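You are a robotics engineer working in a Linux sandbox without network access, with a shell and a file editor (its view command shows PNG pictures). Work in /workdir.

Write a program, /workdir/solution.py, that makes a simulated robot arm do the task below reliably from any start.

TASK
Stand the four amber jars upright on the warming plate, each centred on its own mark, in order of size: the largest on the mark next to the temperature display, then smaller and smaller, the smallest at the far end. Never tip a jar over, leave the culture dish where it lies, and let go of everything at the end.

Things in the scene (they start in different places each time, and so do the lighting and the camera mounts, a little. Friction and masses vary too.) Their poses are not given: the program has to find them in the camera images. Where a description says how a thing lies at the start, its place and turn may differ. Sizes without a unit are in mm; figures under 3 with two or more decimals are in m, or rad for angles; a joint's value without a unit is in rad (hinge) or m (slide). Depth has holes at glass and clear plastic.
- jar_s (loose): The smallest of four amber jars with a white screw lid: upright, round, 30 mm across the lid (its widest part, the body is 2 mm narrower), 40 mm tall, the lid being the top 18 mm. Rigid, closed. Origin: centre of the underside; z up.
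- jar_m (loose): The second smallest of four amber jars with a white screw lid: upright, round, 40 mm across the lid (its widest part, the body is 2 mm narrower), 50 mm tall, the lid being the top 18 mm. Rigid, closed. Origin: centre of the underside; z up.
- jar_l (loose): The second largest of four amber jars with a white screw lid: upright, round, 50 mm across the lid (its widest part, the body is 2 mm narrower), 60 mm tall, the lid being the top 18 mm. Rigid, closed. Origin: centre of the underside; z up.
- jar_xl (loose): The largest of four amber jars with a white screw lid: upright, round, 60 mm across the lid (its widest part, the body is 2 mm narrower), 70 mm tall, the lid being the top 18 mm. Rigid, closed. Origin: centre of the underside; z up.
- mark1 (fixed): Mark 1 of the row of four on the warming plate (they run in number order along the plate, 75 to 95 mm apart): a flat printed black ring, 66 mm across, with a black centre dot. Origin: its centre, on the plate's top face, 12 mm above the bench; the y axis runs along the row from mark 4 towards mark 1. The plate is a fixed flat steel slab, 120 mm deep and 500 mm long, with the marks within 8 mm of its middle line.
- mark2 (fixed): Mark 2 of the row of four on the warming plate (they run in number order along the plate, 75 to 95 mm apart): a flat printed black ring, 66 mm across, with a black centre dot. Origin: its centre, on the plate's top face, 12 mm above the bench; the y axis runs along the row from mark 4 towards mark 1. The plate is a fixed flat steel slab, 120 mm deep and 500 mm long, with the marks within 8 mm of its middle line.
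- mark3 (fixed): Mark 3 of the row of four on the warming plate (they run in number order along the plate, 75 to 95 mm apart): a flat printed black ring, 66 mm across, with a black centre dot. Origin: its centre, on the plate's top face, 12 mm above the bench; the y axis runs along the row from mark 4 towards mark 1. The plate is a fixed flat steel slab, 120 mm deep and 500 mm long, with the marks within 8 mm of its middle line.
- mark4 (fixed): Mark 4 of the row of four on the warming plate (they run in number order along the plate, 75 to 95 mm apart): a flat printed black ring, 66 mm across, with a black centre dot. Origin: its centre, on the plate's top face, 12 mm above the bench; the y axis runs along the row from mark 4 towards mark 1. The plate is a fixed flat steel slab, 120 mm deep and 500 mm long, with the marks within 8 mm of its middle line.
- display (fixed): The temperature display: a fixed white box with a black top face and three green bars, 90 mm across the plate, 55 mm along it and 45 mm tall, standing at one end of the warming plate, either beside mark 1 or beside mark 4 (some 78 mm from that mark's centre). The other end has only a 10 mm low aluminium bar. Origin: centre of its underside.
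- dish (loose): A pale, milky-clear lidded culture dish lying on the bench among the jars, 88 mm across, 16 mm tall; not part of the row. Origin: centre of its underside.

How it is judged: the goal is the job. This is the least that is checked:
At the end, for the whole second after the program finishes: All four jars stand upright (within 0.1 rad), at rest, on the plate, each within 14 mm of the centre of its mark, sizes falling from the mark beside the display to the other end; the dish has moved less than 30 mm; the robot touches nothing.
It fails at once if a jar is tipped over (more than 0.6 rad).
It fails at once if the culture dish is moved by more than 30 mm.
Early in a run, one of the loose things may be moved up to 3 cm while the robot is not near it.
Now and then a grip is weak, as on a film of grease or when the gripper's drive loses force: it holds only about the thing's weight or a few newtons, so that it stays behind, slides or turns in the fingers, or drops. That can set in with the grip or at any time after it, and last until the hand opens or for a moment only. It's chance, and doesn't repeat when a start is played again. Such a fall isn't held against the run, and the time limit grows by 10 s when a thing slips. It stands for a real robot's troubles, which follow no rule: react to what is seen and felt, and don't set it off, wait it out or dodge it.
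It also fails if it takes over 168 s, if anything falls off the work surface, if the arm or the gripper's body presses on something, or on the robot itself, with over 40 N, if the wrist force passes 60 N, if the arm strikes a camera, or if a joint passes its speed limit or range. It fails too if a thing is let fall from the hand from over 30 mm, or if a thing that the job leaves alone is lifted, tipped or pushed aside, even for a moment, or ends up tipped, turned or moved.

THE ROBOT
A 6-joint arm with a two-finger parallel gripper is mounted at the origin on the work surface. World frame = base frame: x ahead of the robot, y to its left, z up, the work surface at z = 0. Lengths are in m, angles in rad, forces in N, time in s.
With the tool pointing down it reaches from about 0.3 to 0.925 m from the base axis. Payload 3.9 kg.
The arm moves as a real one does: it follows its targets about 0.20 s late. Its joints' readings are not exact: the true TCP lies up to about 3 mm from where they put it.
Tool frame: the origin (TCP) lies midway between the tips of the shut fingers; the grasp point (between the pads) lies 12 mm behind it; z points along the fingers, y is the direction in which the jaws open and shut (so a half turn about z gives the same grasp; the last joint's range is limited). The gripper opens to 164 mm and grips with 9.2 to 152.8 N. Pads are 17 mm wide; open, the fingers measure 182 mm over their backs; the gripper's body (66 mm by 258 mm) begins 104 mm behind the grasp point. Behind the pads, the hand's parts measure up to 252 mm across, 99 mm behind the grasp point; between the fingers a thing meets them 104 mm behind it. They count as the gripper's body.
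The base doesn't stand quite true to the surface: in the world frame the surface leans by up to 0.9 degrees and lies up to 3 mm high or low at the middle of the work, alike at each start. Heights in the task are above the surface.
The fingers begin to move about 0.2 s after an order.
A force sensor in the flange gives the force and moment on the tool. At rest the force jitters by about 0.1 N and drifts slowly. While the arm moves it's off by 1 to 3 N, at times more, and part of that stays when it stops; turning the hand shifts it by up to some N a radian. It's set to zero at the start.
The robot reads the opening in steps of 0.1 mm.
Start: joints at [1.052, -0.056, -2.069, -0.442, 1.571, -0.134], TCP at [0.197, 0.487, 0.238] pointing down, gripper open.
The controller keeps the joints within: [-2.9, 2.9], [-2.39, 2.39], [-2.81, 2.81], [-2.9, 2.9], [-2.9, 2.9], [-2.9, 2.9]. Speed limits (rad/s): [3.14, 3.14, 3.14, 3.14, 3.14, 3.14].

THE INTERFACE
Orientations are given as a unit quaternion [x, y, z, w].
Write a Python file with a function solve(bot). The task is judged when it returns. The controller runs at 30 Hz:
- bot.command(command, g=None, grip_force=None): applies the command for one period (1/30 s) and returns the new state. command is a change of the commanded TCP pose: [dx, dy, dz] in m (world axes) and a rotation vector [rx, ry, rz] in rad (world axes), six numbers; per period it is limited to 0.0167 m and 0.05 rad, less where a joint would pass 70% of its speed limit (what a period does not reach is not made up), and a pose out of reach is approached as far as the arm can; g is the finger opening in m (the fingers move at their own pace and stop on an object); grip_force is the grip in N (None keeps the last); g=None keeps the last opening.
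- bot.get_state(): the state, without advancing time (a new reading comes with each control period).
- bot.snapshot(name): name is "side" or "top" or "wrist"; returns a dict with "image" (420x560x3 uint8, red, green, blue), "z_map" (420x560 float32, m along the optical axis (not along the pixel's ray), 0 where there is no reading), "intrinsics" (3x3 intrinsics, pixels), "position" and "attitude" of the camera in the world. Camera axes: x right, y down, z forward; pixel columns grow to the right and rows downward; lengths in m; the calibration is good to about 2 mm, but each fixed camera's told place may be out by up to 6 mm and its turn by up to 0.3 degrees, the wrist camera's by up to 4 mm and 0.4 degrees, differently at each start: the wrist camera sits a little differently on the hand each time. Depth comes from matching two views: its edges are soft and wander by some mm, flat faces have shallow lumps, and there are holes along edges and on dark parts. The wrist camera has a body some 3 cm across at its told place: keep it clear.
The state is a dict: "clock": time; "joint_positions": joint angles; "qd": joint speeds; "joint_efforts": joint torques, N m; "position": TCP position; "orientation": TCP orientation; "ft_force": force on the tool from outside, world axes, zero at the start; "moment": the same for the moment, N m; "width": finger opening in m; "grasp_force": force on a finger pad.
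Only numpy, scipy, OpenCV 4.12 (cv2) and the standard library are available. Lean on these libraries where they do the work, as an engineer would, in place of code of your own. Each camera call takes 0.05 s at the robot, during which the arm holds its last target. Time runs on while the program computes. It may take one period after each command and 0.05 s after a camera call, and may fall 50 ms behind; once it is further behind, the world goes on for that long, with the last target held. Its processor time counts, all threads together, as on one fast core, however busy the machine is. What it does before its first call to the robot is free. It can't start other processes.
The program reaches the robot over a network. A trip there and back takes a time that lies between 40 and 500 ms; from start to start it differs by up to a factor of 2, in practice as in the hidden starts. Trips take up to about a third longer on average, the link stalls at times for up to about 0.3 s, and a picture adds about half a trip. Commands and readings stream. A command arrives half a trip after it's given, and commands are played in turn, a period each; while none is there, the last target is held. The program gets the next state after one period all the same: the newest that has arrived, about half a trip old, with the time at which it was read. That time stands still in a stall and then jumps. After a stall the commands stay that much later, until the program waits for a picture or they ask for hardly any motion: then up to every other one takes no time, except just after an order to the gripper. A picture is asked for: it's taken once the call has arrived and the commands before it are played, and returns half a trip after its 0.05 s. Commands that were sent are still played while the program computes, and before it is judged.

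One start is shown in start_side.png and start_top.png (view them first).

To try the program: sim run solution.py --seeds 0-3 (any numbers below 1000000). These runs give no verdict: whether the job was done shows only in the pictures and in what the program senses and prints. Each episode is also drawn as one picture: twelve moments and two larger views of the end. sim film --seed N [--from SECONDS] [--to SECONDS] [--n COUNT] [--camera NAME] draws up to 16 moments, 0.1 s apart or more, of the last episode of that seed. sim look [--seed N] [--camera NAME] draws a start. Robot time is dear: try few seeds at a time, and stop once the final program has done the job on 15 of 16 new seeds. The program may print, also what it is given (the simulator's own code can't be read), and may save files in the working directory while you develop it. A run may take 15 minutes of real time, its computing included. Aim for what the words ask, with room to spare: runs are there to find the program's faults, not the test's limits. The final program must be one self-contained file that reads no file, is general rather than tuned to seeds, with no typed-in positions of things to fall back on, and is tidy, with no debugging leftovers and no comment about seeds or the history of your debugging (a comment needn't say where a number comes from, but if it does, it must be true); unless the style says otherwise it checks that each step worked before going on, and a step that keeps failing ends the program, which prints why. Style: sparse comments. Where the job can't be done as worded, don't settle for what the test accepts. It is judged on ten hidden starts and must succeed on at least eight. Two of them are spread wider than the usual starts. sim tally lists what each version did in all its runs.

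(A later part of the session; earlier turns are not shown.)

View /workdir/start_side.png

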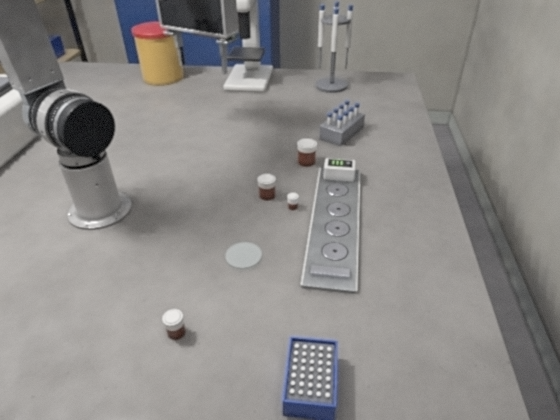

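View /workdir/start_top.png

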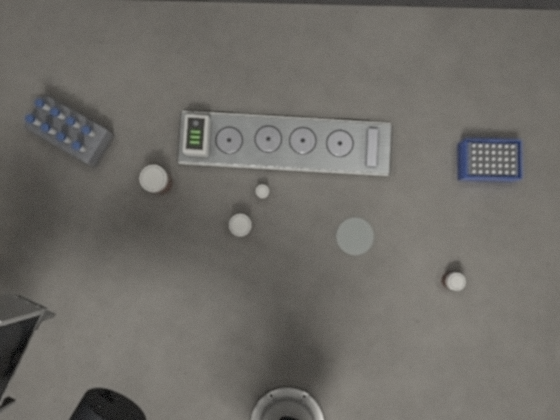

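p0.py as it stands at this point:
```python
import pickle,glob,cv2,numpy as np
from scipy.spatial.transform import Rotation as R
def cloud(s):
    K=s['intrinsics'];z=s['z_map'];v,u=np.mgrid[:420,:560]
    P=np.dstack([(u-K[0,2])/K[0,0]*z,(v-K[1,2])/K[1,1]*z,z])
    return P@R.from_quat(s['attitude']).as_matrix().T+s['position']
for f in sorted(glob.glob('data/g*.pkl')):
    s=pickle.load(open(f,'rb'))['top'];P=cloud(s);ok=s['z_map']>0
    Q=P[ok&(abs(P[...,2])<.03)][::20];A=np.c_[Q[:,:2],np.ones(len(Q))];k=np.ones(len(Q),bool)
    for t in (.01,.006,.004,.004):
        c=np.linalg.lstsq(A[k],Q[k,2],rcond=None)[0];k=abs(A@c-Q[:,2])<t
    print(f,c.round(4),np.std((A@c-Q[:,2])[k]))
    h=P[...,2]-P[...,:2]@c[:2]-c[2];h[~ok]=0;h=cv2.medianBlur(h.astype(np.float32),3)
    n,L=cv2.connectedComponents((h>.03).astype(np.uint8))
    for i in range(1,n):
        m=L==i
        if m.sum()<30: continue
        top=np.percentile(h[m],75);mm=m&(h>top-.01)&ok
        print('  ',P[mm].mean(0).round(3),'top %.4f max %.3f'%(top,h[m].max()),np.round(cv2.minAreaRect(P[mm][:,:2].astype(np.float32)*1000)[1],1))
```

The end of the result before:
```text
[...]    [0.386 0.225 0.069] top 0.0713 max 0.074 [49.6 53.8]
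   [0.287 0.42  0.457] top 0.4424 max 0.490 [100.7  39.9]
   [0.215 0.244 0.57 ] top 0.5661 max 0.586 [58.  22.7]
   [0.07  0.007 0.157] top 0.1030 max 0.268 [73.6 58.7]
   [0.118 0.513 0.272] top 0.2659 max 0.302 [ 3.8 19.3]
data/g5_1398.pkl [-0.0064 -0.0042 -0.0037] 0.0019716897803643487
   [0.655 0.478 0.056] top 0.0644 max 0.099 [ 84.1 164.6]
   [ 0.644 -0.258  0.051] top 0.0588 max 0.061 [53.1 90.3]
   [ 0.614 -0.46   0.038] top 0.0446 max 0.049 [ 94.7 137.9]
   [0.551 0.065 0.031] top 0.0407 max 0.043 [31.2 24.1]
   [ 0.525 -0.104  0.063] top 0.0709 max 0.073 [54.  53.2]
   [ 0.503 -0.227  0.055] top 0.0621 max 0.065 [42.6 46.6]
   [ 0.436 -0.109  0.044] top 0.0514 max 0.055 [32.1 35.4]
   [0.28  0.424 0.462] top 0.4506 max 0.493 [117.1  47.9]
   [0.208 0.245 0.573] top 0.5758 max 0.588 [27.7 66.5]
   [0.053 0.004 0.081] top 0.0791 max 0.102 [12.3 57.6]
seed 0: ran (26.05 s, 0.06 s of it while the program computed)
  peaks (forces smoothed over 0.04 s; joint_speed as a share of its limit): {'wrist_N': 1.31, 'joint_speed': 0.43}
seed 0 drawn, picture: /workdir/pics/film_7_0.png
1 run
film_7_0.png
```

```bash
cd /workdir; cat > v2.py <<'E'
import pickle,cv2,numpy as np
from p0 import cloud
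log,shots=pickle.load(open('data/ex.pkl','rb'))
ims=[s[0]['image'][...,::-1] for s in shots]
hs=[]
for s in shots:
    P=cloud(s[0]);h=cv2.applyColorMap(np.clip((P[...,2]+.02)/.13*255,0,255).astype(np.uint8),cv2.COLORMAP_TURBO);h[s[0]['z_map']==0]=0;hs.append(h)
cv2.imwrite('a.png',np.vstack([np.hstack(ims[:3]),np.hstack(hs[:3]),np.hstack(ims[3:]),np.hstack(hs[3:])]))
for c,s in log[::9]: print('>',round(s['clock'],2),c.round(4),s['position'].round(4),s['joint_positions'].round(2),s['ft_force'].round(2),round(s['width'],4),round(s['grasp_force'],1))
E
python3 v2.py | grep '>'
```

View /workdir/a.png

View /workdir/pics/film_7_0.png

```text
> 0.0 [0.1971 0.486  0.2379 1.1862] [0.1969 0.4862 0.2379] [ 1.05 -0.06 -2.07 -0.44  1.57 -0.13] [0. 0. 0.] 0.164 0.0
> 0.23 [0.214  0.4641 0.2351 1.2047] [0.1969 0.4862 0.2379] [ 1.05 -0.06 -2.07 -0.44  1.57 -0.13] [ 0.34  0.03 -0.21] 0.164 0.0
> 0.5 [0.2534 0.4132 0.2286 1.2476] [0.2042 0.4772 0.2371] [ 1.03 -0.07 -2.08 -0.44  1.57 -0.16] [-0.78  0.68 -0.09] 0.164 0.0
> 0.81 [0.3078 0.343  0.2197 1.3069] [0.234  0.4395 0.2325] [ 0.94 -0.12 -2.14 -0.45  1.57 -0.29] [-1.5   0.37 -0.04] 0.164 0.0
> 1.1 [0.3699 0.2627 0.2095 1.3746] [0.2793 0.3819 0.2253] [ 0.79 -0.17 -2.21 -0.47  1.57 -0.48] [-1.17  0.93 -0.42] 0.164 0.0
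> 1.43 [0.4324 0.1819 0.1993 1.4427] [0.3444 0.2986 0.2146] [ 0.56 -0.2  -2.27 -0.49  1.57 -0.79] [-1.24 -0.26 -0.13] 0.164 0.0
> 1.69 [0.4881 0.11   0.1902 1.5033] [0.3983 0.229  0.2062] [ 0.37 -0.18 -2.28 -0.53  1.57 -1.04] [-1.57  0.02 -0.21] 0.164 0.0
> 1.99 [0.5294 0.0566 0.1834 1.5484] [0.457  0.1514 0.1956] [ 0.17 -0.11 -2.25 -0.57  1.57 -1.3 ] [-1.66  0.5  -0.32] 0.164 0.0
> 2.33 [0.5493 0.031  0.1801 1.57  ] [0.5117 0.0796 0.1866] [ 0.02 -0.   -2.18 -0.61  1.57 -1.51] [-1.28  0.45 -0.55] 0.164 0.0
> 2.62 [0.55   0.03   0.18   1.5708] [0.5389 0.0438 0.182 ] [-0.05  0.06 -2.14 -0.62  1.57 -1.61] [-1.94 -0.3  -0.37] 0.164 0.0
> 2.93 [0.55   0.03   0.18   1.5708] [0.5493 0.0312 0.1806] [-0.07  0.08 -2.12 -0.63  1.57 -1.64] [-2.05  0.18 -0.27] 0.164 0.0
> 4.45 [0.55   0.03   0.18   1.5699] [0.5502 0.0304 0.1806] [-0.07  0.09 -2.11 -0.63  1.57 -1.64] [-2.36  0.49 -0.26] 0.164 0.0
> 4.76 [0.55   0.03   0.18   1.4907] [0.5502 0.0304 0.1806] [-0.07  0.09 -2.11 -0.63  1.57 -1.64] [-2.37  0.36 -0.55] 0.164 0.0
> 5.03 [0.55   0.03   0.18   1.2994] [0.5502 0.0304 0.1806] [-0.07  0.09 -2.11 -0.63  1.57 -1.61] [-2.42  0.2  -0.3 ] 0.164 0.0
> 5.35 [0.55   0.03   0.18   1.0197] [0.5502 0.0304 0.1806] [-0.07  0.09 -2.11 -0.63  1.57 -1.46] [-1.48  0.94  0.55] 0.164 0.0
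> 5.65 [0.55   0.03   0.18   0.6754] [0.5502 0.0304 0.1806] [-0.07  0.09 -2.11 -0.63  1.57 -1.22] [-0.74  0.29  0.24] 0.164 0.0
> 5.94 [0.55   0.03   0.18   0.2902] [0.5502 0.0304 0.1806] [-0.07  0.09 -2.11 -0.63  1.57 -0.91] [ 2.21 -0.65 -0.41] 0.164 0.0
> 6.25 [ 0.55    0.03    0.18   -0.1121] [0.5502 0.0304 0.1806] [-0.07  0.09 -2.11 -0.63  1.57 -0.57] [ 2.64 -1.7  -0.13] 0.164 0.0
> 6.55 [ 0.55    0.03    0.18   -0.5079] [0.5502 0.0304 0.1806] [-0.07  0.09 -2.11 -0.63  1.57 -0.18] [ 3.55 -4.35 -0.36] 0.164 0.0
> 6.8 [ 0.55    0.03    0.18   -0.8733] [0.5502 0.0304 0.1806] [-0.07  0.09 -2.11 -0.63  1.57  0.15] [ 4.08 -5.83 -0.27] 0.164 0.0
> 7.14 [ 0.55    0.03    0.18   -1.1846] [0.5502 0.0304 0.1806] [-0.07  0.09 -2.11 -0.63  1.57  0.59] [ 3.89 -8.07  0.65] 0.164 0.0
> 7.4 [ 0.55    0.03    0.18   -1.4181] [0.5502 0.0304 0.1806] [-0.07  0.09 -2.11 -0.63  1.57  0.89] [  3.   -10.13   0.37] 0.164 0.0
> 7.74 [ 0.55    0.03    0.18   -1.5501] [0.5502 0.0304 0.1806] [-0.07  0.09 -2.11 -0.63  1.57  1.22] [  1.32 -10.61  -0.15] 0.164 0.0
> 8.04 [ 0.55    0.03    0.18   -1.5708] [0.5502 0.0304 0.1806] [-0.07  0.09 -2.11 -0.63  1.57  1.41] [  0.36 -11.04  -0.23] 0.164 0.0
> 8.33 [ 0.55    0.03    0.18   -1.5708] [0.5502 0.0304 0.1806] [-0.07  0.09 -2.11 -0.63  1.57  1.49] [ -0.35 -12.59   0.35] 0.164 0.0
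> 8.65 [ 0.55    0.03    0.18   -1.5708] [0.5502 0.0304 0.1806] [-0.07  0.09 -2.11 -0.63  1.57  1.5 ] [ -0.35 -12.14  -0.02] 0.164 0.0
> 10.05 [ 0.55    0.03    0.18   -1.5116] [0.5502 0.0304 0.1806] [-0.07  0.09 -2.11 -0.63  1.57  1.5 ] [ -0.57 -12.19   0.07] 0.164 0.0
> 10.35 [ 0.55    0.03    0.18   -1.2953] [0.5502 0.0304 0.1806] [-0.07  0.09 -2.11 -0.63  1.57  1.48] [ -0.26 -12.29  -0.04] 0.164 0.0
> 10.6 [ 0.55    0.03    0.18   -0.9799] [0.5502 0.0304 0.1806] [-0.07  0.09 -2.11 -0.63  1.57  1.37] [  1.09 -11.66   0.4 ] 0.164 0.0
> 10.93 [ 0.55    0.03    0.18   -0.6292] [0.5502 0.0304 0.1806] [-0.07  0.09 -2.11 -0.63  1.57  1.09] [  1.85 -11.18  -1.  ] 0.164 0.0
> 11.23 [ 0.55    0.03    0.18   -0.3068] [0.5502 0.0304 0.1806] [-0.07  0.09 -2.11 -0.63  1.57  0.75] [ 3.29 -8.7  -0.25] 0.164 0.0
> 11.55 [ 0.55    0.03    0.18   -0.0763] [0.5502 0.0304 0.1806] [-0.07  0.09 -2.11 -0.63  1.57  0.39] [ 4.59 -6.89 -0.29] 0.164 0.0
> 11.85 [0.55 0.03 0.18 0.  ] [0.5502 0.0304 0.1806] [-0.07  0.09 -2.11 -0.63  1.57  0.11] [ 4.42 -6.15 -0.09] 0.164 0.0
> 12.15 [0.55 0.03 0.18 0.  ] [0.5502 0.0304 0.1806] [-0.07  0.09 -2.11 -0.63  1.57 -0.04] [ 5.11 -4.76 -0.27] 0.164 0.0
> 12.44 [0.55 0.03 0.18 0.  ] [0.5502 0.0304 0.1806] [-0.07  0.09 -2.11 -0.63  1.57 -0.07] [ 3.99 -3.7  -0.06] 0.164 0.0
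> 13.88 [0.548  0.0291 0.1795 0.    ] [0.5502 0.0304 0.1806] [-0.07  0.09 -2.11 -0.63  1.57 -0.07] [ 4.66 -4.2  -0.42] 0.164 0.0
> 14.18 [0.5307 0.0216 0.1752 0.    ] [0.55   0.0299 0.1806] [-0.07  0.09 -2.11 -0.63  1.57 -0.07] [ 5.15 -4.2   0.45] 0.1635 0.0
> 14.47 [0.5012 0.0087 0.1678 0.    ] [0.5389 0.0253 0.1777] [-0.08  0.06 -2.15 -0.64  1.57 -0.08] [ 5.43 -4.62  0.05] 0.1246 0.0
> 14.78 [ 0.466  -0.0067  0.159   0.    ] [0.5144 0.0146 0.1717] [-0.11  0.02 -2.22 -0.67  1.57 -0.11] [ 5.17 -4.33  0.4 ] 0.0905 0.0
> 15.07 [ 0.4315 -0.0219  0.1504  0.    ] [0.4833 0.0009 0.164 ] [-0.14 -0.04 -2.31 -0.69  1.57 -0.14] [ 4.59 -4.37  0.2 ] 0.09 0.0
> 15.38 [ 0.4042 -0.0338  0.1435  0.    ] [ 0.4462 -0.0154  0.1548] [-0.19 -0.12 -2.41 -0.72  1.57 -0.19] [ 3.97 -5.44 -0.35] 0.09 0.0
> 15.62 [ 0.3905 -0.0398  0.1401  0.    ] [ 0.4214 -0.0262  0.1486] [-0.23 -0.17 -2.47 -0.73  1.57 -0.23] [ 5.9  -4.17 -0.27] 0.09 0.0
> 15.94 [ 0.39 -0.04  0.14  0.  ] [ 0.3984 -0.0361  0.1427] [-0.27 -0.22 -2.53 -0.73  1.57 -0.27] [ 4.74 -3.92 -0.44] 0.09 0.0
> 16.28 [ 0.39 -0.04  0.14  0.  ] [ 0.3907 -0.0395  0.1407] [-0.28 -0.24 -2.54 -0.74  1.57 -0.28] [ 4.31 -4.4  -0.3 ] 0.09 0.0
> 17.63 [ 0.39   -0.04    0.1399  0.    ] [ 0.3902 -0.0396  0.1406] [-0.28 -0.24 -2.55 -0.74  1.57 -0.28] [ 4.77 -4.38 -0.25] 0.09 0.0
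> 17.98 [ 0.39   -0.04    0.1296  0.    ] [ 0.3902 -0.0396  0.1406] [-0.28 -0.24 -2.55 -0.74  1.57 -0.28] [ 4.49 -4.3   0.14] 0.09 0.0
> 18.23 [ 0.39   -0.04    0.1122  0.    ] [ 0.3904 -0.0397  0.1362] [-0.28 -0.23 -2.56 -0.76  1.57 -0.28] [ 4.13 -5.52  0.09] 0.09 0.0
> 18.57 [ 0.39   -0.04    0.1005  0.    ] [ 0.3903 -0.0396  0.1191] [-0.28 -0.17 -2.59 -0.84  1.57 -0.28] [ 4.65 -4.57  0.66] 0.09 0.0
> 18.88 [ 0.39 -0.04  0.1   0.  ] [ 0.3903 -0.0396  0.1061] [-0.28 -0.13 -2.61 -0.91  1.57 -0.28] [ 4.84 -4.92 -0.41] 0.09 0.0
> 19.16 [ 0.39 -0.04  0.1   0.  ] [ 0.3902 -0.0396  0.1011] [-0.28 -0.11 -2.62 -0.94  1.57 -0.28] [ 4.87 -4.72 -0.02] 0.09 0.0
> 20.56 [ 0.39 -0.04  0.1   0.  ] [ 0.3902 -0.0396  0.1006] [-0.28 -0.11 -2.62 -0.94  1.57 -0.28] [ 4.99 -4.52  0.03] 0.09 0.0
> 20.88 [ 0.39 -0.04  0.1   0.  ] [ 0.3902 -0.0396  0.1006] [-0.28 -0.11 -2.62 -0.94  1.57 -0.28] [ 5.03 -4.73  0.1 ] 0.09 0.0
> 21.18 [ 0.39 -0.04  0.1   0.  ] [ 0.3902 -0.0396  0.1006] [-0.28 -0.11 -2.62 -0.94  1.57 -0.28] [ 4.84 -4.05 -0.04] 0.0666 0.0
> 21.48 [ 0.39 -0.04  0.1   0.  ] [ 0.3902 -0.0396  0.1006] [-0.28 -0.11 -2.62 -0.94  1.57 -0.28] [ 4.92 -4.34  0.16] 0.0232 0.0
> 21.75 [ 0.39 -0.04  0.1   0.  ] [ 0.3902 -0.0396  0.1006] [-0.28 -0.11 -2.62 -0.94  1.57 -0.28] [ 4.85 -3.88 -0.21] 0.0004 0.0
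> 22.08 [ 0.39 -0.04  0.1   0.  ] [ 0.3902 -0.0396  0.1006] [-0.28 -0.11 -2.62 -0.94  1.57 -0.28] [ 4.89 -4.37  0.22] 0.0004 0.0
> 22.38 [ 0.39 -0.04  0.1   0.  ] [ 0.3902 -0.0396  0.1006] [-0.28 -0.11 -2.62 -0.94  1.57 -0.28] [ 5.06 -4.6   0.02] 0.0004 0.0
> 22.69 [ 0.39 -0.04  0.1   0.  ] [ 0.3902 -0.0396  0.1006] [-0.28 -0.11 -2.62 -0.94  1.57 -0.28] [ 4.9  -4.36 -0.01] 0.0004 0.0
> 22.96 [ 0.39 -0.04  0.1   0.  ] [ 0.3902 -0.0396  0.1006] [-0.28 -0.11 -2.62 -0.94  1.57 -0.28] [ 4.56 -4.   -0.07] 0.0004 0.0
> 23.29 [ 0.39 -0.04  0.1   0.  ] [ 0.3902 -0.0396  0.1006] [-0.28 -0.11 -2.62 -0.94  1.57 -0.28] [ 5.2  -4.12  0.01] 0.0004 0.0
```

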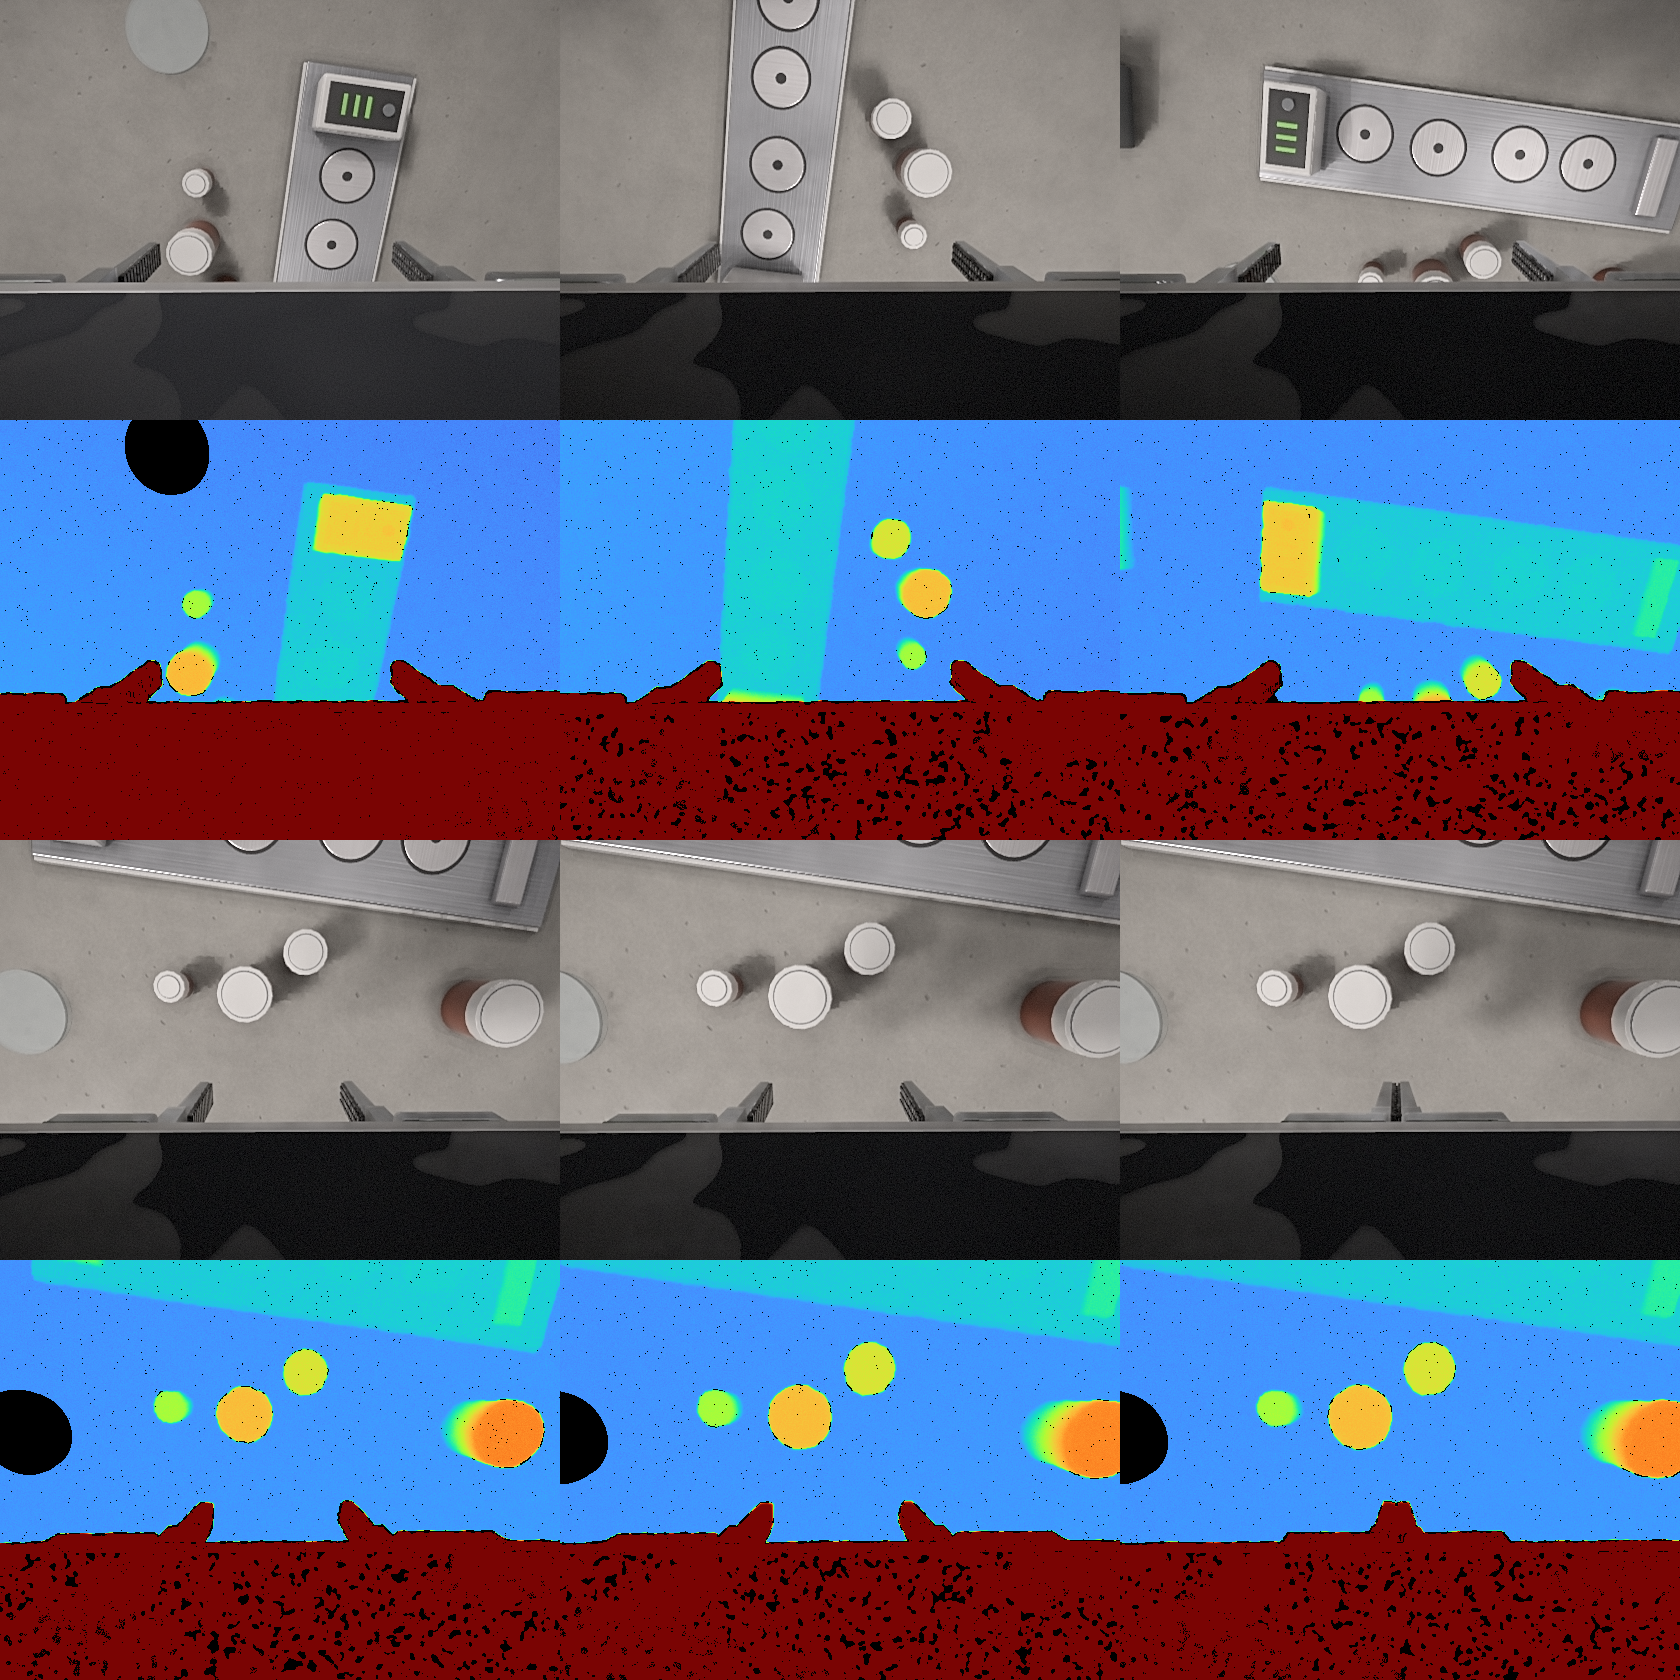

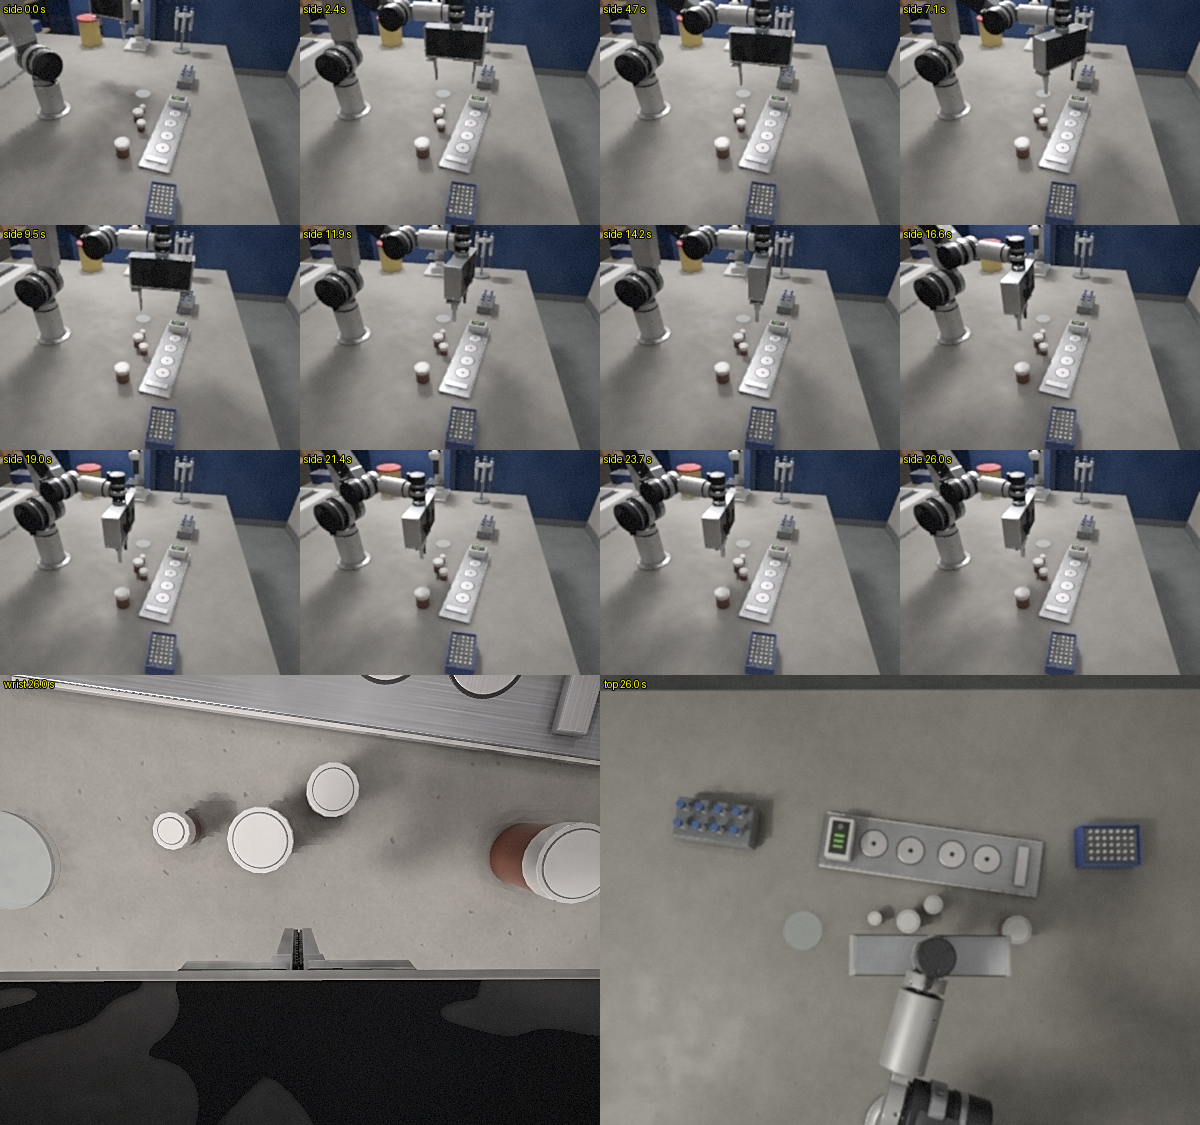

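```bash
cd /workdir; cat > solution.py <<'E'
"""Stand four jars on the marks of the warming plate, the largest beside the display.

The top camera gives the layout, the wrist camera every position that is acted on.
Jars are carried low and around things, so that one that slips lands on its foot.
"""
from collections import namedtuple

import cv2
import numpy as np
from scipy import ndimage, sparse
from scipy.sparse.csgraph import dijkstra
from scipy.spatial import cKDTree
from scipy.spatial.transform import Rotation

Jar = namedtuple("Jar", "name radius height")
Plate = namedtuple("Plate", "centre along across")  # along points away from the display

JARS = [Jar("jar_xl", 0.030, 0.070), Jar("jar_l", 0.025, 0.060),
        Jar("jar_m", 0.020, 0.050), Jar("jar_s", 0.015, 0.040)]
PLATE_SIZE, PLATE_HEIGHT, DISPLAY_HEIGHT = np.array([0.500, 0.120]), 0.012, 0.045
DISH_RADIUS, DISH_HEIGHT, RING_RADIUS = 0.044, 0.016, 0.033

RATE = 30
MIN_REACH, MAX_REACH, MAX_TWIST = 0.32, 0.90, 2.2
FULL_OPENING, FINGER_THICKNESS, FINGER_GAP = 0.164, 0.013, 0.010
GRIP_FORCE, GRIP_DEPTH = 20.0, 0.020
TRAVEL_Z, SURVEY_Z, PARK_Z = 0.14, 0.19, 0.24
LOW_LIFT, HIGH_LIFT = 0.040, 0.115
TOUCH_FORCE, BUMP_FORCE = 3.0, 20.0
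PLACE_TOLERANCE = 0.005
ATTEMPTS = 5


class Failure(Exception):
    """The job cannot go on."""


class Retry(Exception):
    """This attempt at a jar went wrong."""


def heading(angle):
    return np.array([np.cos(angle), np.sin(angle)])


def bearing(vector):
    return np.arctan2(vector[1], vector[0])


def wrap(angle):
    return (angle + np.pi) % (2 * np.pi) - np.pi


def turn(angle):
    return np.column_stack([heading(angle), heading(angle + np.pi / 2)])


def on_plate(plate, xy, margin=0.0):
    local = (xy - plate.centre) @ np.column_stack([plate.along, plate.across])
    return np.all(np.abs(local) < PLATE_SIZE / 2 + margin, axis=-1)


def blobs(mask, min_pixels):
    count, labels, stats, _ = cv2.connectedComponentsWithStats(mask.astype(np.uint8))
    return [labels == i for i in range(1, count) if stats[i, cv2.CC_STAT_AREA] >= min_pixels]


def morph(mask, operation, size):
    kernel = cv2.getStructuringElement(cv2.MORPH_ELLIPSE, (size, size))
    return cv2.morphologyEx(mask.astype(np.uint8), operation, kernel) > 0


class View:
    """A picture as world points, with heights above the bench."""

    def __init__(self, shot, shift=(0.0, 0.0), plate=None):
        self.image, self.intrinsics = shot["image"], np.asarray(shot["intrinsics"])
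        self.origin = np.asarray(shot["position"]) + np.r_[shift, 0.0]
        self.axes = Rotation.from_quat(shot["attitude"]).as_matrix()
        depth = cv2.medianBlur(np.asarray(shot["z_map"], np.float32), 3)
        self.valid = depth > 0
        rows, cols = np.indices(depth.shape)
        pixels = np.dstack([cols, rows, np.ones_like(rows)])
        self.rays = pixels @ (self.axes @ np.linalg.inv(self.intrinsics)).T
        self.points = self.origin + self.rays * depth[..., None]
        self.plane = self.fit_bench(plate)
        self.height = np.where(self.valid, self.points[..., 2] - self.bench_z(self.points), 0.0)
        self.blocked = self.height > 0.115
        self.blocked[[0, -1]] = self.blocked[:, [0, -1]] = True
        self.blocked = morph(self.blocked, cv2.MORPH_DILATE, 5)

    def fit_bench(self, plate):
        points = self.points[::4, ::4][self.valid[::4, ::4]]
        points = points[np.abs(points[:, 2]) < 0.03]
        if plate is not None:
            points = points[~on_plate(plate, points[:, :2], 0.02)]
        if len(points) < 100:
            raise Failure("the bench is not in view")
        design, z = np.c_[points[:, :2], np.ones(len(points))], points[:, 2]
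        plane = np.array([0.0, 0.0, np.median(z)])
        for band in (0.012, 0.006, 0.004, 0.003):
            near = np.abs(design @ plane - z) < band
            plane = np.linalg.lstsq(design[near], z[near], rcond=None)[0]
        return plane

    def bench_z(self, points):
        return points[..., :2] @ self.plane[:2] + self.plane[2]

    def cast(self, mask, height):
        """Where the masked pixels' rays meet the given height above the bench."""
        rays, normal = self.rays[mask], np.r_[-self.plane[:2], 1.0]
        reach = (self.plane[2] + height - self.origin @ normal) / (rays @ normal)
        return self.origin[:2] + rays[:, :2] * reach[:, None]

    def discs(self, mask, height, radius):
        """(misfit, centre, pixels) of each whole disc of about this radius in the mask."""
        found = []
        for blob in blobs(mask, 40):
            if (blob & self.blocked).any():
                continue
            xy = self.cast(blob, height)
            radii = 2 * np.sqrt(np.linalg.eigvalsh(np.cov(xy.T)))
            misfit = np.abs(radii - (radius - 0.001)).max()
            if misfit < 0.0055:
                found.append((misfit, xy.mean(axis=0), blob))
        return found

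    def find_jar(self, jar, plate):
        """Centre of the lid's top of a standing jar, or None."""
        best, lid = np.inf, None
        for floor in (0.0, PLATE_HEIGHT):
            top = floor + jar.height
            band = morph(np.abs(self.height - top) < 0.005, cv2.MORPH_CLOSE, 3)
            for misfit, xy, blob in self.discs(morph(band, cv2.MORPH_OPEN, 5), top, jar.radius):
                if misfit < best and on_plate(plate, xy, 0.005) == (floor > 0):
                    best, lid = misfit, np.r_[xy, np.median(self.points[blob & self.valid, 2])]
        return lid

    def find_dish(self):
        found = self.discs(morph(~self.valid, cv2.MORPH_OPEN, 7), DISH_HEIGHT, DISH_RADIUS + 0.002)
        return min(found, key=lambda disc: disc[0])[1] if found else None

    def find_plate(self):
        smooth = cv2.medianBlur(self.height.astype(np.float32), 5)
        slab = morph(np.abs(smooth - PLATE_HEIGHT - 0.004) < 0.009, cv2.MORPH_OPEN, 5)
        display = np.abs(smooth - PLATE_HEIGHT - DISPLAY_HEIGHT) < 0.006
        faces = [self.points[b & self.valid, :2] for b in blobs(display, 400)]
        for blob in blobs(slab, 4000):
            xy = self.cast(blob, PLATE_HEIGHT)
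            corners = cv2.boxPoints(cv2.minAreaRect(xy.astype(np.float32))).astype(float)
            short, long = sorted(np.diff(corners[:3], axis=0), key=np.linalg.norm)
            length, middle = np.linalg.norm(long), corners.mean(axis=0)
            if abs(np.linalg.norm(short) - PLATE_SIZE[1]) > 0.04 or not 0.38 < length < 0.56:
                continue
            across = short / np.linalg.norm(short)
            for face in faces:
                offset = middle - face.mean(axis=0)
                if abs(offset @ across) < 0.025 and 0.15 < np.linalg.norm(offset) < 0.30:
                    along = long / length * np.sign(offset @ long)
                    centre = middle + along * (length - PLATE_SIZE[0]) / 2
                    return Plate(centre, along, across * np.sign(across @ centre))
        return None

    def find_marks(self, plate):
        """Centres of the rings in view, starting from the display's end."""
        pixel, half = 0.001, 38
        u, v = np.meshgrid(np.arange(-250, 251) * pixel, np.arange(-70, 71) * pixel)
        xy = plate.centre + u[..., None] * plate.along + v[..., None] * plate.across
        world = np.dstack([xy, self.bench_z(xy) + PLATE_HEIGHT])
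        seen = (world - self.origin) @ self.axes @ self.intrinsics.T
        lookup = (seen[..., :2] / seen[..., 2:]).astype(np.float32)
        grey = cv2.cvtColor(self.image, cv2.COLOR_RGB2GRAY).astype(np.float32)
        flat = cv2.remap(np.log(grey + 10), lookup, None, cv2.INTER_LINEAR,
                         borderMode=cv2.BORDER_REPLICATE)
        lines = cv2.morphologyEx(flat, cv2.MORPH_BLACKHAT, np.ones((15, 15), np.uint8))
        r = np.hypot(*(np.indices((2 * half + 1,) * 2) - half)) * pixel
        pattern = (np.abs(r - RING_RADIUS + 0.001) < 0.0015) | (r < 0.005)
        pattern = cv2.GaussianBlur(pattern.astype(np.float32), (0, 0), 1.2)
        score = np.pad(cv2.matchTemplate(lines, pattern, cv2.TM_CCOEFF_NORMED), half)
        peaks = np.argwhere((score == ndimage.maximum_filter(score, 61)) & (score > 0.5))
        return [xy[row, col] for row, col in sorted(peaks, key=lambda peak: peak[1])]

    def clutter(self):
        """Points of everything that stands up from the bench, except the robot."""
        keep = np.zeros_like(self.valid)
        for blob in blobs(self.height > 0.028, 20):
            if self.height[blob].max() < 0.15:
                keep |= blob
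        return self.points[keep, :2]


class Arm:
    """Moves the downward-pointing hand; a pose is (x, y, z, yaw)."""

    def __init__(self, bot):
        self.bot, self.state = bot, bot.get_state()
        self.opening = FULL_OPENING
        self.pose = self.measured()

    def measured(self):
        position = self.state["position"]
        yaw = bearing(Rotation.from_quat(self.state["orientation"]).apply([1, 0, 0]))
        return np.r_[position, bearing(position) + wrap(yaw - bearing(position))]

    def step(self, pose):
        change = pose - self.pose
        self.state = self.bot.command([*change[:3], 0.0, 0.0, change[3]], self.opening, GRIP_FORCE)
        self.pose = np.array(pose)

    def follow(self, waypoints, speed, stop=None):
        """Run through the waypoints with eased ends; False if stop() cut the move short."""
        path = np.vstack([self.pose, waypoints])
        change = np.diff(path, axis=0)
        twist = change[:, 3] - np.diff(np.arctan2(path[:, 1], path[:, 0]))
        spans = np.max([np.linalg.norm(change[:, :3], axis=1) / speed,
                        np.abs(change[:, 3]) / 1.3, np.abs(twist) / 1.6], axis=0)
        times = np.r_[0.0, np.cumsum(spans + 1e-6)]
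        ramp = np.ones(10)
        pace = np.convolve(np.ones(int(times[-1] * RATE) + 1), ramp)
        for time in np.cumsum(pace) / pace.sum() * times[-1]:
            self.step(np.array([np.interp(time, times, axis) for axis in path.T]))
            if stop and stop():
                return False
        return True

    def move_z(self, z, speed, stop=None):
        return self.follow([*self.pose[:2], z, self.pose[3]], speed, stop)

    def travel(self, xy, z, yaw):
        """Swing round the base, above everything on the bench."""
        if self.pose[2] < TRAVEL_Z - 0.01:
            self.move_z(TRAVEL_Z, 0.18)
        reach = np.clip(np.linalg.norm(xy), MIN_REACH, MAX_REACH)
        start = [np.linalg.norm(self.pose[:2]), bearing(self.pose), *self.pose[2:]]
        self.follow([[*r * heading(angle), height, spin] for r, angle, height, spin
                     in np.linspace(start, [reach, bearing(xy), z, yaw], 20)[1:]], 0.35)

    def wait(self, done, seconds):
        for _ in range(int(seconds * RATE)):
            self.step(self.pose)
            if done():
                return True
        return False

    def settle(self):
        def arrived():
            error = np.abs(self.measured() - self.pose)
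            return (error < [0.002, 0.002, 0.002, 0.01]).all() and np.abs(self.state["qd"]).max() < 0.02

        reached = self.wait(arrived, 3.0)
        self.pose = self.measured()
        return reached

    def force_change(self, reference):
        return np.asarray(self.state["ft_force"]) - reference

    def mean_force(self):
        readings = []
        for _ in range(5):
            self.step(self.pose)
            readings.append(self.state["ft_force"])
        return np.mean(readings, axis=0)

    def open(self, width):
        self.opening = width
        if not self.wait(lambda: abs(self.state["width"] - width) < 0.002, 4.0):
            raise Failure("the fingers do not open")

    def close(self):
        self.opening = 0.0
        return self.wait(lambda: self.state["grasp_force"] > 0.7 * GRIP_FORCE, 2.5)


class Job:
    def __init__(self, bot):
        self.bot, self.arm = bot, Arm(bot)
        self.top_shift, self.wrist_shift = np.zeros(2), np.zeros(2)
        self.plate = self.dish = self.clutter = None
        self.marks, self.jars = {}, {}

    def wrist_view(self):
        self.arm.settle()
        shift = turn(self.arm.pose[3]) @ self.wrist_shift
        return View(self.bot.snapshot("wrist"), shift, self.plate)

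    def top_view(self):
        return View(self.bot.snapshot("top"), self.top_shift, self.plate)

    def note_things(self, view):
        """Update the places of the loose things; returns the lids seen."""
        lids = {jar: view.find_jar(jar, self.plate) for jar in JARS}
        lids = {jar: lid for jar, lid in lids.items() if lid is not None}
        self.jars.update({jar: lid[:2] for jar, lid in lids.items()})
        dish = view.find_dish()
        if dish is not None:
            self.dish = dish
        return lids

    def clear_views(self):
        """Top views with the arm out of the way on one side, then on the other."""
        for angle in (1.2, -1.2):
            self.arm.travel(0.45 * heading(angle), PARK_Z, angle)
            self.arm.settle()
            yield self.top_view()

    def read_layout(self):
        """Find everything from above; returns the marks as the top camera sees them."""
        view, more_views, marks = self.top_view(), self.clear_views(), []
        while view is not None:
            self.plate = self.plate or view.find_plate()
            if self.plate is not None:
                self.note_things(view)
                marks = marks if len(marks) == len(JARS) else view.find_marks(self.plate)
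                if len(marks) == len(self.jars) == len(JARS):
                    clutter = view.clutter()
                    for jar, xy in self.jars.items():
                        clutter = clutter[np.linalg.norm(clutter - xy, axis=1) > jar.radius + 0.012]
                    self.clutter = clutter
                    return np.array(marks)
            view = next(more_views, None)
        raise Failure("the plate was not found" if self.plate is None else
                      f"only {len(marks)} marks and {len(self.jars)} jars were found")

    def view_row(self, yaw):
        middle = np.mean(list(self.marks.values()), axis=0)
        self.arm.travel(middle - 0.085 * heading(yaw), SURVEY_Z, yaw)
        return self.wrist_view()

    def survey(self):
        """Seeing the marks with the hand turned different ways gives both them and the camera's offset."""
        rough = self.read_layout()
        self.marks = dict(zip(JARS, rough))
        count, design, seen = len(JARS), [], []
        for angle in (1.0, -1.0, 0.0, 0.5):
            view = self.view_row(bearing(self.plate.across) + angle)
            for xy in view.find_marks(self.plate):
                misses = np.linalg.norm(rough - xy, axis=1)
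                if misses.min() < 0.03:
                    pick = np.kron(np.eye(count)[misses.argmin()], np.eye(2))
                    design.append(np.hstack([pick, -turn(self.arm.pose[3])]))
                    seen.append(xy)
            if len(seen) >= count + 2 and np.linalg.matrix_rank(np.vstack(design)) == 2 * count + 2:
                break
        else:
            raise Failure("the wrist camera does not find the marks")
        fit = np.linalg.lstsq(np.vstack(design), np.hstack(seen), rcond=None)[0].reshape(-1, 2)
        self.marks, self.wrist_shift = dict(zip(JARS, fit)), fit[-1]
        self.top_shift = shift = (fit[:-1] - rough).mean(axis=0)
        self.plate = self.plate._replace(centre=self.plate.centre + shift)
        self.clutter = cKDTree(self.clutter + shift)
        self.jars = {jar: xy + shift for jar, xy in self.jars.items()}
        self.dish = None if self.dish is None else self.dish + shift

    def clearance(self, xy, jar):
        """Distance from the points to the nearest thing other than this jar."""
        discs = [(place, other.radius) for other, place in self.jars.items() if other != jar]
        if self.dish is not None:
            discs.append((self.dish, DISH_RADIUS))
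        gaps = [np.linalg.norm(xy - place, axis=-1) - radius for place, radius in discs]
        return np.min([self.clutter.query(xy, distance_upper_bound=0.1)[0], *gaps], axis=0)

    def choose_yaw(self, jar, xy):
        """The hand's turn that leaves the open fingers most room, and that room."""
        twists = np.linspace(-MAX_TWIST, MAX_TWIST, 45)
        yaws = bearing(xy) + twists
        inner = jar.radius + FINGER_GAP
        corners = np.array([(x, side * y) for x in (-0.01, 0.0, 0.01) for side in (-1, 1)
                            for y in (inner, inner + FINGER_THICKNESS)])
        room = self.clearance(np.array([xy + corners @ turn(yaw).T for yaw in yaws]), jar).min(axis=1)
        present = self.arm.pose[3] - bearing(self.arm.pose)
        best = np.argmax(np.minimum(room, 0.025) - 0.004 * np.abs(twists - present))
        return yaws[best], room[best]

    def plan_route(self, jar):
        """A path from the jar to its mark that keeps away from things, and its least room."""
        cell, ends = 0.008, np.array([self.jars[jar], self.marks[jar]])
        corner = ends.min(axis=0) - 0.2
        shape = tuple(((ends.max(axis=0) + 0.2 - corner) / cell).astype(int))
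        xy = corner + np.indices(shape).reshape(2, -1).T * cell
        size = jar.radius + FINGER_THICKNESS
        room, reach = self.clearance(xy, jar) - size, np.linalg.norm(xy, axis=1)
        on_edge = on_plate(self.plate, xy, jar.radius) & ~on_plate(self.plate, xy, -0.01)
        cost = 1 + 10 * np.clip(1 - room / 0.04, 0, None) ** 2 + 3 * on_edge
        cost += 1000 * (room < 0.003) + 1e4 * ((reach < MIN_REACH) | (reach > MAX_REACH))
        index = np.arange(len(xy)).reshape(shape)
        inner = index[1:-1, 1:-1].ravel()
        source = np.tile(inner, 4)
        target = source + np.repeat([1, shape[1] - 1, shape[1], shape[1] + 1], len(inner))
        weight = np.linalg.norm(xy[target] - xy[source], axis=1) * (cost[source] + cost[target])
        graph = sparse.csr_matrix((weight, (source, target)), shape=(len(xy),) * 2)
        start, goal = index[tuple(np.rint((ends - corner) / cell).astype(int).T)]
        towards = dijkstra(graph, directed=False, indices=goal, return_predecessors=True)[1]
        nodes = [start]
        while nodes[-1] != goal:
            nodes.append(towards[nodes[-1]])
        path = np.vstack([ends[0], xy[nodes[1:-1]], ends[1]])
        path = np.vstack([ends[0], ndimage.gaussian_filter1d(path, 1.5, axis=0, mode="nearest"), ends[1]])
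        return path, (self.clearance(path, jar) - size).min()

    def next_jar(self, waiting):
        """The largest jar with room around it and on its way, else the least hemmed in."""
        def ease(jar):
            return min(self.choose_yaw(jar, self.jars[jar])[1], self.plan_route(jar)[1], 0.008)

        return max(waiting, key=ease)

    def look_at(self, jar, yaw):
        """Look down on the jar's last known place; returns its lid or None."""
        self.arm.travel(self.jars[jar] - 0.07 * heading(yaw), TRAVEL_Z, yaw)
        return self.note_things(self.wrist_view()).get(jar)

    def locate(self, jar):
        self.arm.opening = 2 * (jar.radius + FINGER_GAP)
        lid = self.look_at(jar, self.choose_yaw(jar, self.jars[jar])[0])
        if lid is None and any(jar in self.note_things(view) for view in self.clear_views()):
            lid = self.look_at(jar, self.choose_yaw(jar, self.jars[jar])[0])
        if lid is None:
            raise Failure(f"{jar.name} is nowhere to be seen standing")
        return lid

    def release(self, jar):
        self.arm.open(2 * (jar.radius + FINGER_GAP))
        self.arm.move_z(TRAVEL_Z, 0.15)

    def holds(self, jar):
        return abs(self.arm.state["width"] - 2 * jar.radius) < 0.005

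    def pick(self, jar, lid):
        arm = self.arm
        yaw, room = self.choose_yaw(jar, lid[:2])
        if room < 0.001:
            raise Retry("there is no room for the fingers")
        arm.travel(lid[:2], TRAVEL_Z, yaw)
        arm.move_z(lid[2] + 0.015, 0.15)
        if not arm.settle():
            raise Retry("the arm does not get above it")
        force = arm.mean_force()
        if not arm.move_z(lid[2] - GRIP_DEPTH, 0.04, lambda: arm.force_change(force)[2] > BUMP_FORCE / 2):
            arm.move_z(TRAVEL_Z, 0.15)
            raise Retry("a finger met something")
        arm.settle()
        if not (arm.close() and self.holds(jar)):
            self.release(jar)
            raise Retry("the grip did not take")

    def carry(self, jar):
        arm = self.arm
        path, room = self.plan_route(jar)
        end_yaw = self.choose_yaw(jar, self.marks[jar])[0]
        z = arm.pose[2] + (LOW_LIFT if room > 0.002 else HIGH_LIFT)
        route = np.c_[path, np.full(len(path), z), np.linspace(arm.pose[3], end_yaw, len(path))]
        arm.move_z(z, 0.07)
        if not arm.follow(route, 0.13, lambda: not self.holds(jar)):
            self.jars[jar] = arm.measured()[:2]
            arm.move_z(TRAVEL_Z, 0.15)
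            raise Retry("it slipped out of the fingers")
        self.jars[jar] = self.marks[jar]

    def gap_below(self, jar):
        """The held jar's height over the plate, from its lid and the plate around it."""
        view = self.wrist_view()
        points, tcp = view.points[view.valid & ~morph(view.height > 0.16, cv2.MORPH_DILATE, 9)], self.arm.pose
        distance, rise = np.linalg.norm(points[:, :2] - tcp[:2], axis=1), points[:, 2] - tcp[2]
        lid = points[(distance < 0.7 * jar.radius) & (rise > -0.008) & (rise < 0.04), 2]
        if len(lid) < 20 or not self.holds(jar):
            return None
        level = np.abs(points[:, 2] - view.bench_z(points) - PLATE_HEIGHT) < 0.005
        plate = points[level & (distance < 0.07) & on_plate(self.plate, points[:, :2], -0.008), 2]
        floor = np.median(plate) if len(plate) > 100 else view.bench_z(tcp) + PLATE_HEIGHT
        return np.median(lid) - jar.height - floor

    def put_down(self, jar):
        arm = self.arm
        gap = self.gap_below(jar)
        if gap is None and not self.holds(jar):
            raise Retry("it slipped out over its mark")
        if gap is None:
            raise Failure(f"{jar.name} is not seen in the hand")
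        touch = arm.pose[2] - gap
        arm.move_z(touch + 0.003, 0.05, lambda: not self.holds(jar))
        arm.settle()
        force = arm.mean_force()
        arm.move_z(touch - 0.003, 0.004,
                   lambda: arm.force_change(force)[2] > TOUCH_FORCE or not self.holds(jar))
        if not self.holds(jar):
            arm.move_z(TRAVEL_Z, 0.15)
            raise Retry("it slipped out on the way down")
        self.release(jar)

    def miss(self, jar):
        return np.linalg.norm(self.jars[jar] - self.marks[jar])

    def place(self, jar):
        for _ in range(ATTEMPTS):
            try:
                lid = self.locate(jar)
                if self.miss(jar) > PLACE_TOLERANCE:
                    self.pick(jar, lid)
                    self.carry(jar)
                    self.put_down(jar)
                    self.locate(jar)
                if self.miss(jar) <= PLACE_TOLERANCE:
                    return
                raise Retry(f"it stands {self.miss(jar) * 1000:.0f} mm off its mark")
            except Retry as reason:
                print(f"{jar.name} at {self.arm.state['clock']:.0f} s: {reason}")
        raise Failure(f"{jar.name} could not be placed in {ATTEMPTS} attempts")

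    def run(self):
        self.survey()
        waiting = list(JARS)
        for _ in range(3):
            while waiting:
                self.note_things(self.top_view())
                jar = self.next_jar(waiting)
                self.place(jar)
                waiting.remove(jar)
            self.arm.opening = FULL_OPENING
            lids = self.note_things(self.view_row(bearing(self.plate.across)))
            waiting = [jar for jar in JARS if jar not in lids or self.miss(jar) > 1.5 * PLACE_TOLERANCE]
            if not waiting:
                print("Done; off centre by", ", ".join(f"{self.miss(jar) * 1000:.1f}" for jar in JARS), "mm")
                return
        raise Failure("the finished row does not pass its check")


def solve(bot):
    try:
        Job(bot).run()
    except Failure as reason:
        print("Stopped:", reason)
E
cat > t1.py <<'E'
import pickle,glob,time,numpy as np
from solution import *
np.set_printoptions(precision=4,suppress=True)
for f in sorted(glob.glob('data/g*.pkl')):
    t=time.time();v=View(pickle.load(open(f,'rb'))['top']);p=v.find_plate();print(f,p)
    print(np.array(v.find_marks(p)).ravel(),[v.find_jar(j,p) for j in JARS],v.find_dish(),time.time()-t)
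log,shots=pickle.load(open('data/ex.pkl','rb'))
p=View(pickle.load(open('data/g3_866.pkl','rb'))['top']).find_plate()
for s in shots:
  for k in (0,1):
    v=View(s[k],plate=p);print(k,v.plane,np.array(v.find_marks(p)).ravel(),[v.find_jar(j,p) for j in JARS],v.find_dish())
E
python3 t1.py
```

```text
data/g0_869.pkl Plate(centre=array([0.5378, 0.0825]), along=array([-0.0153,  0.9999]), across=array([0.9999, 0.0153]))
[ 0.5347 -0.0445  0.5354  0.0405  0.5382  0.1205  0.5258  0.2084] [array([ 0.4204, -0.0507,  0.0751]), array([ 0.5136, -0.2368,  0.0666]), array([0.411 , 0.2884, 0.0551]), array([ 0.655 , -0.5144,  0.0508])] [0.3991 0.0808] 0.07024431228637695
data/g1_872.pkl Plate(centre=array([ 0.6125, -0.0627]), along=array([-0.1281, -0.9918]), across=array([ 0.9918, -0.1281]))
[ 0.6321  0.0658  0.6161 -0.0188  0.6082 -0.1035  0.6064 -0.188 ] [array([0.5007, 0.0598, 0.0728]), array([ 0.4671, -0.02  ,  0.0641]), array([ 0.4599, -0.2351,  0.0544]), array([0.4448, 0.139 , 0.0422])] [0.4429 0.2829] 0.04814577102661133
data/g2_865.pkl Plate(centre=array([0.6586, 0.0253]), along=array([ 0.1357, -0.9908]), across=array([0.9908, 0.1357]))
[ 0.6384  0.1507  0.6544  0.0631  0.6609 -0.0138  0.67   -0.1023] [array([ 0.4947, -0.1768,  0.0671]), array([ 0.3936, -0.1734,  0.0581]), array([0.3875, 0.2   , 0.0478]), array([ 0.5258, -0.0406,  0.0376])] [0.4695 0.2686] 0.04249215126037598
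data/g3_866.pkl Plate(centre=array([ 0.6117, -0.0644]), along=array([-0.1398, -0.9902]), across=array([ 0.9902, -0.1398]))
[ 0.6362  0.0664  0.6194 -0.0171  0.6102 -0.1107  0.599  -0.1899] [array([ 0.4385, -0.24  ,  0.0731]), array([ 0.4597, -0.0105,  0.062 ]), array([ 0.4842, -0.0781,  0.0533]), array([0.4671, 0.0624, 0.0418])] [0.4411 0.2248] 0.04320716857910156
data/g4_1401.pkl Plate(centre=array([0.6743, 0.0004]), along=array([0.0766, 0.9971]), across=array([ 0.9971, -0.0766]))
[ 0.6636 -0.1262  0.6705 -0.0364  0.67    0.0489  0.6751  0.1277] [array([0.3859, 0.2257, 0.0696]), array([ 0.4029, -0.2009,  0.0606]), array([ 0.5521, -0.0194,  0.0493]), array([ 0.4819, -0.0951,  0.0399])] [0.4702 0.1133] 0.046679019927978516
data/g5_1398.pkl Plate(centre=array([ 0.6734, -0.0561]), along=array([0.1365, 0.9906]), across=array([ 0.9906, -0.1365]))
[ 0.6652 -0.1812  0.6678 -0.0967  0.6859 -0.0165  0.6924  0.0674] [array([ 0.5249, -0.1045,  0.0639]), array([ 0.5027, -0.2281,  0.0558]), array([ 0.4361, -0.1089,  0.0448]), array([0.5514, 0.0652, 0.0324])] [0.4261 0.2597] 0.03822898864746094
0 [-0.0044 -0.0096  0.0075] [ 0.6345  0.0616  0.6198 -0.0212] [None, array([ 0.459 , -0.0154,  0.0664]), None, array([0.4653, 0.0567, 0.0455])] None
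1 [-0.0048 -0.0025  0.0042] [ 0.6102 -0.1107  0.599  -0.1899] [array([ 0.4395, -0.2405,  0.0728]), None, array([ 0.4853, -0.0774,  0.0523]), None] [0.4411 0.2248]
0 [ 0.0053 -0.002   0.002 ] [ 0.6306  0.0692  0.6157 -0.0145  0.6085 -0.1084] [None, array([ 0.4552, -0.0093,  0.0651]), array([ 0.4922, -0.0637,  0.0555]), array([0.4616, 0.0632, 0.0448])] None
1 [-0.0048 -0.0025  0.0042] [ 0.6102 -0.1107  0.599  -0.1899] [array([ 0.4395, -0.2403,  0.0725]), None, array([ 0.4953, -0.064 ,  0.0529]), array([ 0.6588, -0.4115,  0.0458])] [0.4411 0.2248]
0 [-0.0034 -0.0011  0.0068] [ 0.6297  0.0633  0.614  -0.0193  0.6068 -0.1132  0.5956 -0.1925] [None, None, array([ 0.4912, -0.0684,  0.0557]), None] None
1 [-0.0048 -0.0025  0.0043] [ 0.599  -0.1899] [array([ 0.44  , -0.2399,  0.0728]), None, array([ 0.4936, -0.0648,  0.0524]), None] [0.4411 0.2248]
0 [-0.0038 -0.0019  0.007 ] [] [array([ 0.4353, -0.2443,  0.0765]), array([ 0.4516, -0.014 ,  0.066 ]), array([ 0.4884, -0.0684,  0.0559]), array([0.4579, 0.0583, 0.0456])] None
1 [-0.0048 -0.0024  0.0042] [ 0.6362  0.0664  0.6194 -0.0171  0.6102 -0.1107  0.599  -0.1899] [None, array([ 0.4601, -0.0107,  0.062 ]), array([ 0.4942, -0.0631,  0.0522]), array([0.4674, 0.0629, 0.0423])] [0.4411 0.2248]
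0 [-0.0037 -0.002   0.0068] [] [None, array([ 0.4519, -0.0141,  0.0658]), array([ 0.4886, -0.0683,  0.0557]), array([0.4578, 0.0578, 0.0455])] None
1 [-0.0047 -0.0024  0.0041] [ 0.6362  0.0664  0.6194 -0.0171  0.6102 -0.1107  0.599  -0.1899] [array([ 0.4413, -0.2416,  0.0731]), array([ 0.4598, -0.01  ,  0.0621]), array([0.6747, 0.3445, 0.0544]), array([0.4684, 0.0632, 0.0419])] [0.4411 0.2248]
0 [-0.0038 -0.0019  0.0068] [] [None, array([ 0.4518, -0.0141,  0.0658]), array([ 0.4886, -0.0685,  0.0557]), array([0.4577, 0.058 , 0.0454])] None
1 [-0.0049 -0.0024  0.0043] [ 0.6362  0.0664  0.6194 -0.0171  0.6102 -0.1107  0.599  -0.1899] [array([ 0.4399, -0.2414,  0.0727]), array([ 0.4594, -0.0101,  0.0624]), array([ 0.4945, -0.0646,  0.0517]), array([0.4667, 0.0622, 0.041 ])] [0.4411 0.2248]
```

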